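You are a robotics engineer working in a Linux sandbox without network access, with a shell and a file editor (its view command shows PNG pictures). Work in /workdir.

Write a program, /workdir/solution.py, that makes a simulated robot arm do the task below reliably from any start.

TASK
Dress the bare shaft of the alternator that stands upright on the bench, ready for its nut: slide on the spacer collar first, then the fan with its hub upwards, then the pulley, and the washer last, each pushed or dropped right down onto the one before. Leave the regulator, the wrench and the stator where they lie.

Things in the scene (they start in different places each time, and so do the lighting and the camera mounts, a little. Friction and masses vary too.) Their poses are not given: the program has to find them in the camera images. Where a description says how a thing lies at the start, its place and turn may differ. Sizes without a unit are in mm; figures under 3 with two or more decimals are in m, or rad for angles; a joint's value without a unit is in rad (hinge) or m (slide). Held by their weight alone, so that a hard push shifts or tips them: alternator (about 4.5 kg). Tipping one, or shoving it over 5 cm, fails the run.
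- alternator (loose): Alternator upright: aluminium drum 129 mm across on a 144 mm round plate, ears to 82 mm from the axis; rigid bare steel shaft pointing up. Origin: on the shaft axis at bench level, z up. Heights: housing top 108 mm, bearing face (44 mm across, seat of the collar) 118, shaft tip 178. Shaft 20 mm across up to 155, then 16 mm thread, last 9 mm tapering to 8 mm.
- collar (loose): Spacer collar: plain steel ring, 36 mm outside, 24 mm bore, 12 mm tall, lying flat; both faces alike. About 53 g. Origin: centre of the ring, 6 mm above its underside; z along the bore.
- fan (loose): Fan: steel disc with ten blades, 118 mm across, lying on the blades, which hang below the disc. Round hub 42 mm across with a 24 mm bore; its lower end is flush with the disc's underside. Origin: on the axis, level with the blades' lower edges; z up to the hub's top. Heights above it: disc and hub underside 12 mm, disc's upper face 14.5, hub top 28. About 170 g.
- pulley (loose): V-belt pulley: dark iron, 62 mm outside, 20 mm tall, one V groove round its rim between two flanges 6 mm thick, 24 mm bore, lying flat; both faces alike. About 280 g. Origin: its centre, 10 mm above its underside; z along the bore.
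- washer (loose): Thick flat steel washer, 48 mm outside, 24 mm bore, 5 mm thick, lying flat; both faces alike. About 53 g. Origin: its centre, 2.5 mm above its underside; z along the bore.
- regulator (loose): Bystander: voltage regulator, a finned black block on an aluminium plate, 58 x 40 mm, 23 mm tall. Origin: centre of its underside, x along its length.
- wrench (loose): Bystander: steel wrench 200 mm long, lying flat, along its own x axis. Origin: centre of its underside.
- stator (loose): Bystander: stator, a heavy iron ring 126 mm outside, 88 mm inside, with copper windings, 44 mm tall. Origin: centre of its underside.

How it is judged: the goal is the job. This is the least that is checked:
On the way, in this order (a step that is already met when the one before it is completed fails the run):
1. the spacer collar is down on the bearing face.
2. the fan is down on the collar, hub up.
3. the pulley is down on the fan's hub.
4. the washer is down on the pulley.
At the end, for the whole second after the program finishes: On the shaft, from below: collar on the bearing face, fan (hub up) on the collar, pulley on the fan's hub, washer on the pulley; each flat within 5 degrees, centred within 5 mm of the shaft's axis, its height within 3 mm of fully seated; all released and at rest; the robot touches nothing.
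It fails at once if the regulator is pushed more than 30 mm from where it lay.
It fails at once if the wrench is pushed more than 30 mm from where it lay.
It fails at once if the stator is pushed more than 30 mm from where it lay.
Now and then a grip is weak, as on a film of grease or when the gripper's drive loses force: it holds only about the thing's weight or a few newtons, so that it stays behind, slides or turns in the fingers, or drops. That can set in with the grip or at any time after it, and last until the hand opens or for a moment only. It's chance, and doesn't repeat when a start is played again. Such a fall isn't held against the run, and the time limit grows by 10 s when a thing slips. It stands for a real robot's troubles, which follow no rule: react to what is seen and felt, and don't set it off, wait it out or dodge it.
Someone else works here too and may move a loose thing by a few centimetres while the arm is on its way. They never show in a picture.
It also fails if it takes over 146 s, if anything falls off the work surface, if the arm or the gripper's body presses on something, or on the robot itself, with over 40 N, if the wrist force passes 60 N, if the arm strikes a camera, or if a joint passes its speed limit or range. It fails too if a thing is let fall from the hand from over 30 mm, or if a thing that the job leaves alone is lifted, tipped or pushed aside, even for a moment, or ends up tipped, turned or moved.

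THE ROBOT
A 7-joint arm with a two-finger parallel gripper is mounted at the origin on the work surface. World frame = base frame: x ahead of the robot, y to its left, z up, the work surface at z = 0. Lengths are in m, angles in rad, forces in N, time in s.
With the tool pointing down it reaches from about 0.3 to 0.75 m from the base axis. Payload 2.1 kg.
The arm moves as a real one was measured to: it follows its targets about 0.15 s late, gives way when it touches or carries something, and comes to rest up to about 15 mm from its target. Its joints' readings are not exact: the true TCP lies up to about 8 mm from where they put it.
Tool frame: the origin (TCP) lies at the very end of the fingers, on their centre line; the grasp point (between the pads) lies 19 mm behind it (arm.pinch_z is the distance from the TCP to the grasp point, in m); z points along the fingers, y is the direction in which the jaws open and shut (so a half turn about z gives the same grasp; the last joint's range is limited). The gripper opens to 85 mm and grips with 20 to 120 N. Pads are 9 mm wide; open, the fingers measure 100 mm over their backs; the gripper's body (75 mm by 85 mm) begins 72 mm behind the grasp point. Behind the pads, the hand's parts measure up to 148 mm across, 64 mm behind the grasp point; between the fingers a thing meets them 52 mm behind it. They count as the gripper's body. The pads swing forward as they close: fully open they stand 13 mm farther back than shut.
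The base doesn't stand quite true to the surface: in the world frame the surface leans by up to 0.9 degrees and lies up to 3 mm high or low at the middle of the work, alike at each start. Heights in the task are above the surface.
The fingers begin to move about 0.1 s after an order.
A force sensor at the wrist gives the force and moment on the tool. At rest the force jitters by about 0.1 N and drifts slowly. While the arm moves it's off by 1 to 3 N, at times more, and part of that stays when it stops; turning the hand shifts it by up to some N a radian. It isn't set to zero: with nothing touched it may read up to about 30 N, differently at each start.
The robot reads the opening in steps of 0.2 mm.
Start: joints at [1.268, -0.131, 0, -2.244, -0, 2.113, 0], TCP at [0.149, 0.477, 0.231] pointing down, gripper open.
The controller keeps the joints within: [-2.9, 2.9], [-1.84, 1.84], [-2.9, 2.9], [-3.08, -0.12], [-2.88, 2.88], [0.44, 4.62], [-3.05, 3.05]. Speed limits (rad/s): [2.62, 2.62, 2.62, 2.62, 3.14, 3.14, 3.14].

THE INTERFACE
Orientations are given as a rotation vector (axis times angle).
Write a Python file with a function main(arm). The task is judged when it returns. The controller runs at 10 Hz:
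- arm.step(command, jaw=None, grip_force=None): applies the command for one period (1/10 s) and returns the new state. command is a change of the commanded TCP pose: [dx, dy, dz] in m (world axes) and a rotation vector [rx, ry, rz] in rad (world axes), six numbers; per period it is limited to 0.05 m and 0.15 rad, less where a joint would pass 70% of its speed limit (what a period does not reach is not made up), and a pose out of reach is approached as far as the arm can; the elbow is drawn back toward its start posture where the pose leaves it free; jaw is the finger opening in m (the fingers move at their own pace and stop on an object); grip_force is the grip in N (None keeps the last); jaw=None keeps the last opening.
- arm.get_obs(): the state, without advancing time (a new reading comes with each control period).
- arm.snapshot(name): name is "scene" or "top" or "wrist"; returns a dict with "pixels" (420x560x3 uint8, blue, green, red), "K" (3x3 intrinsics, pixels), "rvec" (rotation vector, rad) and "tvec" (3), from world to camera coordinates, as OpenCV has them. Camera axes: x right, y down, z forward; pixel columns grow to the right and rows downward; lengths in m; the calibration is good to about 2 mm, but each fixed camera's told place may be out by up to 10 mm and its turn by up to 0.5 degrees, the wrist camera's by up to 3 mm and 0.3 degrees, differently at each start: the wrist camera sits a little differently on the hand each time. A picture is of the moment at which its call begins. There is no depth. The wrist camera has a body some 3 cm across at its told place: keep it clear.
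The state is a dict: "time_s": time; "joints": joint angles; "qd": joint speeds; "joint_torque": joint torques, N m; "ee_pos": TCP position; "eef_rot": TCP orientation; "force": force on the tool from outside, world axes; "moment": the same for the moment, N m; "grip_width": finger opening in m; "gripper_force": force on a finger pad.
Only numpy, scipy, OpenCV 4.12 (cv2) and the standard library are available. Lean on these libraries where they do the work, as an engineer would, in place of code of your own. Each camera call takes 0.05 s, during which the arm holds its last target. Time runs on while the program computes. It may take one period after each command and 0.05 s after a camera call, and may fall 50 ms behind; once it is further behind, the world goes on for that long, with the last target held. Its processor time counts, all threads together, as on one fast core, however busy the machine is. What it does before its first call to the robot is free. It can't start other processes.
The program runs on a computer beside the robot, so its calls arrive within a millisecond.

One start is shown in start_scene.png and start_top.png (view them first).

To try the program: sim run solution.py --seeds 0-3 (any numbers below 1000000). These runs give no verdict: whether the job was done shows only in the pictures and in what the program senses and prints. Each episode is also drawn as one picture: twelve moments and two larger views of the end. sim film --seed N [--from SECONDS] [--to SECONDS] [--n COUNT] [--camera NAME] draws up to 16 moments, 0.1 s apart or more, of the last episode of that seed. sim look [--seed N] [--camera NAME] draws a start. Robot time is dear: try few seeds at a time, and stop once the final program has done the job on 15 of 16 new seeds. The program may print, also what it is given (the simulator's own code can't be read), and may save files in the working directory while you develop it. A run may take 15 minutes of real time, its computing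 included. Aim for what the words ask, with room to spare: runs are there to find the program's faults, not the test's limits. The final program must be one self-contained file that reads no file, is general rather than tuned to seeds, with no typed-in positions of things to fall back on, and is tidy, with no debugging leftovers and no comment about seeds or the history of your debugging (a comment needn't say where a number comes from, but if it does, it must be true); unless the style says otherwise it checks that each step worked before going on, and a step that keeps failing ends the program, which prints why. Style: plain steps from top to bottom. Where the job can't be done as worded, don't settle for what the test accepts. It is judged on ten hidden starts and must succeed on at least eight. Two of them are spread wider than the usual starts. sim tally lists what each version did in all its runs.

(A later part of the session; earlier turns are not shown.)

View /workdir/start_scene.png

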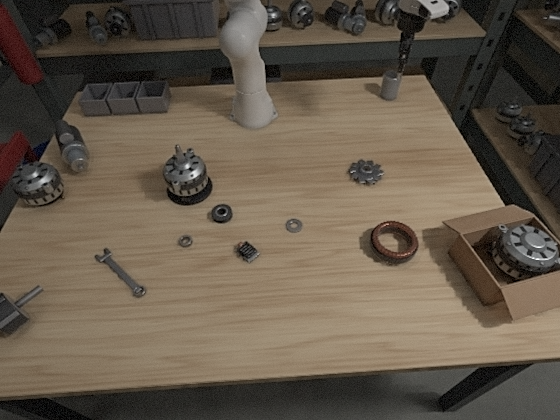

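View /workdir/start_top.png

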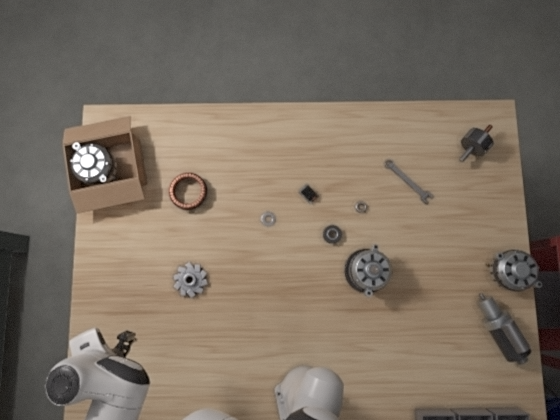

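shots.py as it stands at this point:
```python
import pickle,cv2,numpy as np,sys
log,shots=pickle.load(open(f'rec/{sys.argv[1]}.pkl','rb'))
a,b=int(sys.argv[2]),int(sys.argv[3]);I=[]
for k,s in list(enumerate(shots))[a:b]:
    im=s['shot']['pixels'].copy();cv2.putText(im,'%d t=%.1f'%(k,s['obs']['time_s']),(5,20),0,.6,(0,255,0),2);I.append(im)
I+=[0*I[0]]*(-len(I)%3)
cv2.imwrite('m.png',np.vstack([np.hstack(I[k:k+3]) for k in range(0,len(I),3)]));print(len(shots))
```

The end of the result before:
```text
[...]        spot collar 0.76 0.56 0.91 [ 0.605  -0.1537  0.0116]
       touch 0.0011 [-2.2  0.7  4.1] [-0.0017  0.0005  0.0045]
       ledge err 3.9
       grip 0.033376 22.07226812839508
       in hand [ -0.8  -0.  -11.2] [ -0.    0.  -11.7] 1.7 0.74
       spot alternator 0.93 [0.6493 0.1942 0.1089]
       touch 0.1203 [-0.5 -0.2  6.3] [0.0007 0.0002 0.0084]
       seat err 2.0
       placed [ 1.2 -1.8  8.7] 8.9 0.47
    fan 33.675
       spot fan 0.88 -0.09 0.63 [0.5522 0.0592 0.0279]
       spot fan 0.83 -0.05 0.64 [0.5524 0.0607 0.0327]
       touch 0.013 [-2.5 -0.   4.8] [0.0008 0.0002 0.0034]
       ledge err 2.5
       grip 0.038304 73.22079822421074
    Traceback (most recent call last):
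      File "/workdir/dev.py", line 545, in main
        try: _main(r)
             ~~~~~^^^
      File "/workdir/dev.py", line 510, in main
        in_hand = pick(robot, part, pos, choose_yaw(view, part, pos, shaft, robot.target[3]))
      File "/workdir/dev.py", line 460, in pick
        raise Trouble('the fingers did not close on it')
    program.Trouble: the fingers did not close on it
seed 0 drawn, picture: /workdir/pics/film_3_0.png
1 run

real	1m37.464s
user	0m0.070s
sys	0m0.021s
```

```bash
cd /workdir; python3 shots.py 7.6692 6 15; cat > trace.py <<'E'
import pickle,numpy as np,sys
np.set_printoptions(suppress=True,linewidth=200)
log,shots=pickle.load(open(f'rec/{sys.argv[1]}.pkl','rb'))
for l in log:
    if float(sys.argv[2])<=l['time_s']<=float(sys.argv[3]):
        print('%.1f'%l['time_s'],(l['tgt'][:3]*1e3).round(1),((l['tcp']-l['tgt'][:3])*1e3).round(1),'F',(l['force']-log[0]['force']).round(1),'w %.1f g %.0f'%(l['grip_width']*1e3,l['gripper_force']),l['jaw'] if l['jaw'] is not None else '')
E
python3 trace.py 7.6692 16 32;python3 trace.py 7.6692 41 45
```

View /workdir/m.png

```text
14
16.1 [ 603.8 -152.2   37. ] [1.8 0.2 4. ] F [-0.  -1.4  0.3] w 47.9 g 0 
16.2 [ 603.8 -152.2   37. ] [1.  0.3 2.2] F [-0.2 -1.4  0.1] w 47.9 g 0 
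16.3 [ 603.8 -152.2   37. ] [0.4 0.1 0.3] F [-0.1 -1.5  0.1] w 47.9 g 0 
16.4 [ 603.8 -152.2   37. ] [ 0.2 -0.1 -1.1] F [-0.4 -1.6 -0. ] w 47.9 g 0 
16.5 [ 603.8 -152.2   37. ] [ 0.6 -0.3 -1.6] F [-0.  -1.2  0.3] w 47.9 g 0 
16.6 [ 603.9 -152.4   34.9] [ 1.5 -0.1  0.9] F [ 0.  -1.3  0.3] w 47.9 g 0 
16.7 [ 604.2 -152.7   30. ] [1.2 0.3 5.6] F [-0.  -0.9  0.3] w 47.9 g 0 
16.8 [ 604.6 -153.2   24. ] [-0.2  1.   9.2] F [ 0.2 -1.1  0.7] w 47.9 g 0 
16.9 [ 604.9 -153.6   19.1] [-2.4  1.5  9.3] F [ 0.2 -1.5 -0.3] w 47.9 g 0 
17.0 [ 605.  -153.7   17. ] [-4.2  1.6  5.4] F [-0.3 -1.4  0.1] w 47.9 g 0 
17.1 [ 605.  -153.7   17. ] [-4.5  1.3  0.7] F [-0.1 -1.3  0.2] w 47.9 g 0 
17.2 [ 605.  -153.7   17. ] [-3.1  0.9 -1.1] F [ 0.1 -1.6 -0.1] w 47.9 g 0 
17.3 [ 605.  -153.7   17. ] [-1.   0.6 -0.5] F [-0.2 -1.4 -0.1] w 47.9 g 0 
17.4 [ 605.  -153.7   17. ] [0.5 0.4 0.6] F [-0.2 -1.5 -0.1] w 47.9 g 0 
17.5 [ 605.  -153.7   17. ] [1.2 0.3 1. ] F [-0.2 -1.4 -0.1] w 47.9 g 0 
17.6 [ 605.  -153.7   17. ] [1.5 0.1 1. ] F [-0.2 -1.5 -0.3] w 47.9 g 0 
17.7 [ 605.  -153.7   17. ] [ 1.9 -0.   0.8] F [-0.5 -1.3 -0.2] w 47.9 g 0 
17.8 [ 605.  -153.7   17. ] [ 2.1 -0.2  0.4] F [ 0.  -1.4  0. ] w 47.9 g 0 
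17.9 [ 605.  -153.7   17. ] [ 2.2 -0.4 -0.1] F [-0.1 -1.2  0. ] w 47.9 g 0 
18.0 [ 605.  -153.7   17. ] [ 2.  -0.6 -0.6] F [ 0.  -1.3  0.3] w 47.9 g 0 
18.1 [ 605.  -153.7   17. ] [ 1.6 -0.6 -1.2] F [-0.  -1.2  0.1] w 47.9 g 0 
18.2 [ 605.  -153.7   17. ] [ 1.3 -0.6 -1.8] F [-0.1 -1.6 -0. ] w 47.9 g 0 
18.3 [ 605.  -153.7   17. ] [ 1.1 -0.5 -2.2] F [ 0.  -1.5  0.1] w 47.9 g 0 
18.4 [ 605.  -153.7   17. ] [ 1.1 -0.5 -2.4] F [-0.1 -1.4  0.3] w 47.9 g 0 
18.5 [ 605.  -153.7   17. ] [ 1.3 -0.5 -2.4] F [ 0.  -1.5  0.3] w 47.9 g 0 
18.6 [ 605.  -153.7   14. ] [ 1.4 -0.4  0.6] F [-0.1 -1.2 -0.2] w 47.9 g 0 
18.7 [ 605.  -153.7   11. ] [ 0.9 -0.3  3.1] F [-0.2 -1.3  0.1] w 47.9 g 0 
18.8 [ 605.  -153.7    8. ] [-0.4 -0.   4.7] F [-0.1 -1.  -0. ] w 47.9 g 0 
18.9 [ 605.  -153.7    5. ] [-1.8  0.3  5.9] F [ 0.  -1.5  0.1] w 47.9 g 0 
19.0 [ 605.  -153.7    3.8] [-3.   0.6  5.5] F [-0.  -1.6 -0.1] w 47.9 g 0 
19.1 [ 605.  -153.7    2.6] [-3.2  0.8  5.2] F [-0.1 -1.6  0.4] w 47.9 g 0 
19.2 [ 605.  -153.7    1.4] [-3.   0.8  4.9] F [-0.1 -1.2  0.5] w 47.9 g 0 
19.3 [ 605.  -153.7    0.2] [-2.8  0.7  4.5] F [-0.1 -1.3 -0.2] w 47.9 g 0 
19.4 [ 605.  -153.7   -1. ] [-2.7  0.7  3.9] F [-0.2 -1.2 -0.1] w 47.9 g 0 
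19.5 [ 605.  -153.7   -2.2] [-2.4  0.6  3.5] F [-2.3 -0.6  4.4] w 47.9 g 2 
19.6 [ 605.  -153.7   -3.4] [-1.7  0.5  4.5] F [-4.1 -0.   5.3] w 47.9 g 3 
19.7 [ 605.  -153.7   -1.6] [-1.5  0.5  2.7] F [-4.5 -0.1  5.1] w 47.9 g 2 
19.8 [ 605.  -153.7    1.7] [-1.5  0.4 -0.6] F [-0.5 -1.3  0. ] w 47.9 g 0 
19.9 [ 605.  -153.7    3.5] [-1.2  0.4 -2.3] F [ 0.  -1.5  0.5] w 47.9 g 0 
20.0 [ 605.  -153.7    3.5] [ 1.6 -0.4 -1.8] F [ 0.  -1.3  0.2] w 47.9 g 0 
20.1 [ 605.  -153.7    3.5] [ 3.7 -0.9 -2.1] F [-0.9 -1.   2.3] w 47.9 g 1 
20.2 [ 605.  -153.7    3.5] [ 4.3 -1.1 -2.3] F [-1.4 -0.9  1.9] w 47.9 g 1 
20.3 [ 605.  -153.7    3.5] [ 4.4 -1.1 -2.3] F [-1.1 -0.9  1.9] w 47.9 g 1 
20.4 [ 605.  -153.7    3.5] [ 4.4 -1.1 -2.4] F [-1.2 -1.1  1.7] w 47.9 g 1 
20.5 [ 605.  -153.7    3.5] [ 4.4 -1.1 -2.3] F [-1.  -1.   1.9] w 47.9 g 1 
20.6 [ 605.  -153.7    3.5] [ 4.3 -1.1 -2.4] F [-1.1 -0.8  1.7] w 47.9 g 1 
20.7 [ 605.  -153.7    3.5] [ 4.4 -1.1 -2.3] F [-1.2 -0.9  1.8] w 47.9 g 1 
20.8 [ 605.  -153.7    3.5] [ 4.4 -1.1 -2.3] F [-0.9 -1.3  2.1] w 47.9 g 1 
20.9 [ 605.  -153.7    3.5] [ 4.3 -1.2 -2.4] F [-0.4 -1.1  1.8] w 47.9 g 1 
21.0 [ 605.  -153.7    3.5] [ 4.3 -1.1 -2.4] F [ 0.5 -1.3  0.7] w 47.9 g 0 
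21.1 [ 605.  -153.7    3.5] [ 4.2 -1.1 -2.4] F [ 0.4 -1.4  0.5] w 47.9 g 0 
21.2 [ 605.  -153.7    3.5] [ 3.8 -1.  -2.4] F [ 0.6 -1.6  0.2] w 47.9 g 0 
21.3 [ 605.  -153.7    3.5] [ 2.1 -0.5 -2.4] F [-0.  -1.4 -0.1] w 47.9 g 0 
21.4 [ 605.  -153.7    3.5] [ 0.4  0.  -2. ] F [ 0.2 -1.   0. ] w 47.9 g 0 0
21.5 [ 605.  -153.7    3.5] [-0.8  0.4 -1. ] F [-1.9 -0.5  8.4] w 34.7 g 20 0
21.6 [ 605.  -153.7    3.5] [-1.3  0.6  0.1] F [ 0.1 -1.3 -0.2] w 31.8 g 71 0
21.7 [ 605.  -153.7    3.5] [-1.5  0.7  1.6] F [-0.1 -1.3  1.6] w 30.5 g 74 0
21.8 [ 605.  -153.7    3.5] [-2.4  0.9  1.1] F [ 0.3 -1.3 -0.5] w 33.4 g 22 0
21.9 [ 605.  -153.7    3.5] [-2.5  0.9  1. ] F [-0.1 -1.2 -0.1] w 33.4 g 22 0
22.0 [ 605.  -153.7    3.5] [-3.   1.1  0.7] F [ 0.2 -1.3 -0.1] w 33.4 g 22 
22.1 [ 605.  -153.7    7.8] [-3.   1.1 -3.6] F [-0.2 -1.5 -1.1] w 33.4 g 22 
22.2 [ 605.  -153.7   19.6] [ -2.6   1.  -14.6] F [-0.2 -1.3 -1.9] w 33.4 g 22 
22.3 [ 605.  -153.7   37.4] [ -1.2   0.7 -27.2] F [ 0.3 -0.9 -2. ] w 33.4 g 22 
22.4 [ 605.  -153.7   59.7] [  1.4   0.4 -35.7] F [ 0.3 -1.1 -1.2] w 33.2 g 24 
22.5 [ 605.  -153.7   85. ] [  4.    0.3 -38.9] F [ 0.2 -1.1 -0.8] w 33.2 g 24 
22.6 [ 605.  -153.7  111.8] [  5.2   0.6 -38.3] F [-0.9 -2.1 -0.3] w 33.2 g 24 
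22.7 [ 605.  -153.7  138.6] [  4.7   1.3 -36. ] F [-0.6 -1.7  0.7] w 33.2 g 24 
22.8 [ 605.  -153.7  163.9] [  3.4   2.2 -32.7] F [ 0.3 -0.5 -0.5] w 33.2 g 24 
22.9 [ 605.  -153.7  186.2] [  2.    3.  -28.3] F [-0.4 -0.7  1. ] w 33.2 g 24 
23.0 [ 605.  -153.7  204. ] [  0.8   3.8 -22.4] F [-0.8 -1.   0.1] w 33.2 g 24 
23.1 [ 605.  -153.7  215.7] [ -0.3   4.2 -14.8] F [-0.4 -1.1  1.2] w 33.2 g 24 
23.2 [ 605.  -153.7  220. ] [-1.2  4.4 -5.2] F [-0.7 -1.1  0.8] w 33.2 g 24 
23.3 [ 607.  -149.7  220. ] [-3.9  0.4  1.4] F [-0.4 -2.  -0.5] w 33.2 g 24 
23.4 [ 612.3 -138.4  220. ] [-9.6 -9.5  1.8] F [-0.6 -2.3 -0.2] w 33.2 g 24 
23.5 [ 620.1 -121.   220. ] [-16.  -20.3   0.9] F [-0.4 -1.9 -1.3] w 33.2 g 24 
23.6 [629.2 -98.3 220. ] [-19.8 -28.6   0.1] F [ 0.6 -2.  -0.2] w 33.2 g 24 
23.7 [638.6 -71.6 220. ] [-20.4 -33.5  -0. ] F [-0.2 -1.6  0.1] w 33.2 g 24 
23.8 [647.5 -42.1 220. ] [-19.7 -35.8  -0.1] F [ 1.6 -1.4  0. ] w 33.2 g 24 
23.9 [655.3 -11.2 220. ] [-18.4 -37.   -0.2] F [ 0.9 -2.1 -0.7] w 33.2 g 24 
24.0 [661.3  19.6 220. ] [-16.8 -37.3  -0.4] F [-0.3 -0.2 -1. ] w 33.2 g 24 
24.1 [665.7  48.7 220. ] [-15.  -35.8  -0.4] F [ 0.7 -0.5 -0.9] w 33.2 g 24 
24.2 [668.4  74.3 220. ] [-13.2 -32.1  -0.5] F [ 0.9 -0.8  0. ] w 33.2 g 24 
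24.3 [669.8  94.6 220. ] [-11.7 -26.1  -0.5] F [ 0.1 -0.4  0.7] w 33.2 g 24 
24.4 [670.5 108.1 220. ] [-10.5 -17.9  -0.6] F [ 0.1 -0.3  0. ] w 33.2 g 24 
24.5 [670.6 112.9 220. ] [-9.4 -7.8 -0.7] F [-0.2 -0.4 -0.2] w 33.2 g 24 
24.6 [670.6 112.9 220. ] [-8.1 -0.6 -0.7] F [ 0.2 -0.8 -0.3] w 33.2 g 24 
24.7 [670.6 112.9 220. ] [-6.3 -0.5 -0.6] F [-0.8 -1.4 -0.4] w 33.2 g 24 
24.8 [670.6 112.9 220. ] [-3.9 -3.3 -0.2] F [ 0.1 -1.5 -0.9] w 33.2 g 24 
24.9 [670.6 112.9 220. ] [-1.5 -4.9  0.2] F [-0.  -1.4 -0.5] w 33.2 g 24 
25.0 [670.6 112.9 220. ] [ 0.4 -4.1  0.3] F [ 0.3 -1.5 -0.7] w 33.2 g 24 
25.1 [670.6 112.9 220. ] [ 1.4 -1.9  0. ] F [ 0.1 -1.3 -0.6] w 33.2 g 24 
25.2 [670.6 112.9 220. ] [ 1.6  0.5 -0.3] F [ 0.1 -1.3 -0.5] w 33.2 g 24 
25.3 [670.6 112.9 220. ] [ 1.4  2.  -0.5] F [-0.2 -1.  -0.4] w 33.2 g 24 
25.5 [670.6 112.9 220. ] [ 1.4  2.  -0.5] F [ 0.2 -1.4 -0.6] w 33.2 g 24 
25.6 [669.9 116.5 220. ] [ 2.3 -2.8 -0.7] F [ 0.4 -2.3 -0.5] w 33.2 g 24 
25.7 [668.  125.7 220. ] [  4.1 -11.3  -0.7] F [-0.1 -2.3 -0.3] w 33.2 g 24 
25.8 [665.  138.7 220. ] [  6.1 -18.6  -0.7] F [-0.  -1.6 -0.1] w 33.2 g 24 
25.9 [661.3 153.6 220. ] [  7.5 -21.5  -0.7] F [ 0.1 -1.6 -0.4] w 33.2 g 24 
26.0 [657.2 168.3 220. ] [  8.2 -20.   -0.7] F [-0.7 -0.7 -0.2] w 33.2 g 24 
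26.1 [653.4 181.1 220. ] [  7.8 -16.2  -0.8] F [-0.1 -1.  -0.2] w 33.2 g 24 
26.2 [650.6 190.1 220. ] [  6.5 -11.   -0.9] F [-0.2 -0.4 -0.9] w 33.2 g 24 
26.3 [649.5 193.5 220. ] [ 4.5 -4.2 -0.9] F [-0.5 -0.5 -0.4] w 33.2 g 24 
26.4 [649.5 193.5 217.5] [2.8 0.8 1.5] F [ 0.3 -1.4  0.1] w 33.2 g 24 
26.5 [649.5 193.5 211.3] [2.1 0.3 6.6] F [ 0.2 -1.7  0. ] w 33.2 g 24 
26.6 [649.5 193.5 203.1] [ 0.1 -3.1 11.1] F [ 0.1 -1.9 -0.4] w 33.2 g 24 
26.7 [649.5 193.5 195. ] [-4.  -6.1 13. ] F [-0.1 -1.  -0.5] w 33.2 g 24 
26.8 [649.5 193.5 188.8] [-6.9 -6.9 12. ] F [-0.3 -1.5 -1. ] w 33.2 g 24 
26.9 [649.5 193.5 186.3] [-8.1 -6.3  7.7] F [-0.5 -1.4 -1. ] w 33.2 g 24 
27.0 [649.5 193.5 186.3] [-7.9 -5.1  3.4] F [-0.4 -1.4 -0.6] w 33.2 g 24 
27.1 [649.5 193.5 186.3] [-6.3 -3.6  2.3] F [ 0.3 -1.3 -0.5] w 33.2 g 24 
27.2 [649.5 193.5 186.3] [-4.1 -2.4  2.6] F [-0.  -1.3 -0.2] w 33.2 g 24 
27.3 [649.5 193.5 186.3] [-2.3 -1.5  2.4] F [ 0.3 -1.3 -0.6] w 33.2 g 24 
27.4 [649.5 193.5 186.3] [-0.8 -1.   1.4] F [ 0.1 -1.3 -0.6] w 33.2 g 24 
27.5 [649.5 193.5 186.3] [ 0.4 -0.8 -0. ] F [-0.2 -1.  -0.4] w 33.2 g 24 
27.6 [649.5 193.5 186.3] [ 1.1 -0.8 -1.1] F [ 0.  -1.1 -0.4] w 33.2 g 24 
27.7 [649.5 193.5 186.3] [ 1.4 -0.9 -1.4] F [-0.1 -1.1 -0.5] w 33.2 g 24 
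27.8 [649.5 193.5 186.3] [ 1.5 -0.9 -1.4] F [-0.1 -1.3 -0.5] w 33.2 g 24 
27.9 [649.5 193.5 186.3] [ 1.6 -0.8 -1.3] F [-0.1 -1.3 -0.3] w 33.2 g 24 
28.0 [649.5 193.5 186.3] [ 1.5 -0.8 -1.4] F [-0.3 -1.1 -0.6] w 33.2 g 24 
28.1 [649.5 193.5 186.3] [ 1.5 -0.8 -1.4] F [-0.1 -1.2 -0.1] w 33.2 g 24 
28.2 [649.5 193.5 186.3] [ 1.5 -0.8 -1.4] F [-0.1 -1.3 -0.4] w 33.2 g 24 
28.3 [649.5 193.5 186.3] [ 1.6 -0.7 -1.3] F [-0.2 -1.3 -0.6] w 33.2 g 24 
28.4 [649.5 193.5 186.3] [ 1.6 -0.4 -1.2] F [-0.1 -1.3 -0.2] w 33.2 g 24 
28.5 [649.5 193.5 183.3] [1.6 0.2 2. ] F [ 0.  -1.4 -0.4] w 33.2 g 24 
28.6 [649.5 193.5 180.3] [1.5 0.4 5. ] F [ 0.3 -1.2 -0.5] w 33.2 g 24 
28.7 [649.5 193.5 177.3] [0.9 0.4 7.3] F [-0.1 -1.1 -0.1] w 33.2 g 24 
28.8 [649.5 193.5 174.3] [-0.6 -0.   8.1] F [-0.5 -1.6 -0.6] w 33.2 g 24 
28.9 [649.5 193.5 171.3] [-1.7 -0.4  7.9] F [ 0.1 -1.4 -0.2] w 33.2 g 24 
29.0 [649.5 193.5 168.3] [-2.1 -0.5  7.3] F [ 0.1 -0.8 -0.1] w 33.2 g 24 
29.1 [649.5 193.5 165.3] [-1.9 -0.6  6.6] F [ 0.4 -1.3 -0.3] w 33.2 g 24 
29.2 [649.5 193.5 162.3] [-1.3 -0.4  6. ] F [-0.3 -1.9 -0.6] w 33.2 g 24 
29.3 [649.5 193.5 159.3] [-0.7 -0.2  5.6] F [ 0.3 -1.6  0. ] w 33.2 g 24 
29.4 [649.5 193.5 156.3] [-0.1 -0.1  5.4] F [ 0.  -1.3 -0.2] w 33.2 g 24 
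29.5 [649.5 193.5 153.3] [0.3 0.1 5.2] F [-0.2 -0.7 -0.7] w 33.2 g 24 
29.6 [649.5 193.5 150.3] [0.5 0.2 5.1] F [-0.1 -0.9 -1. ] w 33.2 g 24 
29.7 [649.5 193.5 147.3] [0.5 0.1 5. ] F [-0.  -1.1 -0.6] w 33.2 g 24 
29.8 [649.5 193.5 144.3] [0.4 0.1 5. ] F [ 0.1 -0.8 -0.2] w 33.2 g 24 
29.9 [649.5 193.5 141.3] [ 0.3 -0.   4.9] F [ 0.3 -1.1 -0.7] w 33.2 g 24 
30.0 [649.5 193.5 138.3] [ 0.1 -0.   4.9] F [-0.1 -1.2 -0.4] w 33.2 g 24 
30.1 [649.5 193.5 135.3] [-0.  -0.1  4.9] F [-0.1 -1.1 -0.1] w 33.2 g 24 
30.2 [649.5 193.5 132.3] [-0.1 -0.1  4.9] F [ 0.2 -1.1 -0.5] w 33.2 g 24 
30.3 [649.5 193.5 129.3] [-0.1 -0.1  4.9] F [ 0.  -1.4 -0.5] w 33.2 g 24 
30.4 [649.5 193.5 126.3] [-0.1 -0.1  4.9] F [ 0.2 -1.3 -0.7] w 33.2 g 24 
30.5 [649.5 193.5 125.1] [-0.1 -0.1  3. ] F [ 0.  -1.5 -0.5] w 33.2 g 24 
30.6 [649.5 193.5 123.9] [ 0.1 -0.1  1.9] F [-0.1 -1.5 -0.6] w 33.2 g 24 
30.7 [649.5 193.5 122.7] [0.3 0.  1.8] F [-0.  -1.3 -0.3] w 33.2 g 24 
30.8 [649.5 193.5 121.5] [0.3 0.  2.3] F [ 0.1 -1.3 -0.2] w 33.2 g 24 
30.9 [649.5 193.5 120.3] [0.2 0.1 2.6] F [-0.  -1.4 -0.1] w 33.2 g 24 
31.0 [649.5 193.5 119.1] [0.  0.  2.6] F [-0.4 -1.5  1.5] w 33.2 g 24 
31.1 [649.5 193.5 117.9] [0.1 0.  3.5] F [-0.7 -1.6  3. ] w 33.2 g 24 
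31.2 [649.5 193.5 116.7] [0.1 0.  4.6] F [-0.4 -1.4  3.4] w 33.2 g 24 
31.3 [649.5 193.5 115.5] [0.1 0.1 5.7] F [-0.4 -1.4  3.1] w 33.2 g 25 
31.4 [649.5 193.5 114.3] [0.1 0.  6.3] F [-0.4 -1.6  4.4] w 33.2 g 26 
31.5 [649.5 193.5 113.1] [0.5 0.2 7.3] F [-0.7 -1.5  5.7] w 33.2 g 27 
31.7 [649.5 193.5 111.9] [0.7 0.2 8.4] F [-0.9 -1.5  6.5] w 33.2 g 27 0.052
31.8 [649.5 193.5 111.9] [0.7 0.2 8.4] F [-0.5 -1.4  0.8] w 46.6 g 0 0.052
31.9 [649.5 193.5 111.9] [-0.8 -0.1  6.5] F [-0.  -1.1  0.6] w 52.0 g 0 0.052
32.0 [649.5 193.5 111.9] [-1.4 -0.3  2.8] F [ 0.1 -1.2  1.1] w 52.0 g 0 0.052
41.0 [552.4  60.7  11.2] [1.2 0.2 1.8] F [-1.9 -0.9  3.2] w 54.0 g 1 
41.1 [552.4  60.7  14.2] [ 1.3  0.2 -1.2] F [-1.3 -0.9  1.7] w 54.0 g 1 
41.2 [552.4  60.7  15.8] [ 1.4  0.2 -2.7] F [-1.2 -1.   1.8] w 54.0 g 1 
41.3 [552.4  60.7  15.8] [ 1.4  0.2 -2.7] F [-1.2 -0.9  1.9] w 54.0 g 1 
41.4 [552.4  60.7  15.8] [ 1.4  0.2 -2.7] F [-1.1 -0.9  1.8] w 54.0 g 1 
41.5 [552.4  60.7  15.8] [ 1.4  0.2 -2.7] F [-1.3 -1.   1.7] w 54.0 g 1 
41.6 [552.4  60.7  15.8] [ 1.4  0.2 -2.7] F [-1.2 -0.8  1.6] w 54.0 g 1 
41.7 [552.4  60.7  15.8] [ 1.4  0.2 -2.7] F [-1.1 -1.   0.9] w 54.0 g 0 
41.8 [552.4  60.7  15.8] [ 1.4  0.2 -2.7] F [-0.4 -1.2  0.2] w 54.0 g 0 
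41.9 [552.4  60.7  15.8] [ 1.5  0.  -2.6] F [-0.1 -1.5  0.3] w 54.0 g 0 
42.0 [552.4  60.7  15.8] [ 1.8 -0.4 -2.5] F [-0.1 -1.4  0.1] w 54.0 g 0 
42.1 [552.4  60.7  15.8] [ 2.1 -0.6 -2.3] F [ 0.  -1.3  0.1] w 54.0 g 0 
42.2 [552.4  60.7  15.8] [ 2.3 -0.5 -2.2] F [ 0.1 -1.2 -0.1] w 54.0 g 0 
42.3 [552.4  60.7  15.8] [ 2.4 -0.5 -2. ] F [ 0.  -1.5  0.2] w 54.0 g 0 
42.4 [552.4  60.7  15.8] [ 2.7 -0.5 -1.4] F [-0.2 -1.3  0.2] w 54.0 g 0 
42.5 [552.4  60.7  15.8] [ 3.2 -0.4 -0.5] F [-0.1 -1.5  0.2] w 54.0 g 0 
42.6 [552.4  60.7  15.8] [ 3.6 -0.4  0.1] F [-0.1 -1.6  0.2] w 54.0 g 0 
42.7 [552.4  60.7  15.8] [ 3.7 -0.4  0.4] F [-0.1 -1.3  0.3] w 54.0 g 0 0
42.8 [552.4  60.7  15.8] [ 3.2 -0.4  0.3] F [-2.2 -1.5 17.4] w 41.0 g 27 0
42.9 [552.4  60.7  15.8] [ 2.6 -0.5  0.2] F [-0.2 -1.5 -1. ] w 38.3 g 73 0
43.0 [552.4  60.7  15.8] [ 3.1 -0.4  2. ] F [-0.3 -1.5 -1.5] w 38.3 g 73 0
```

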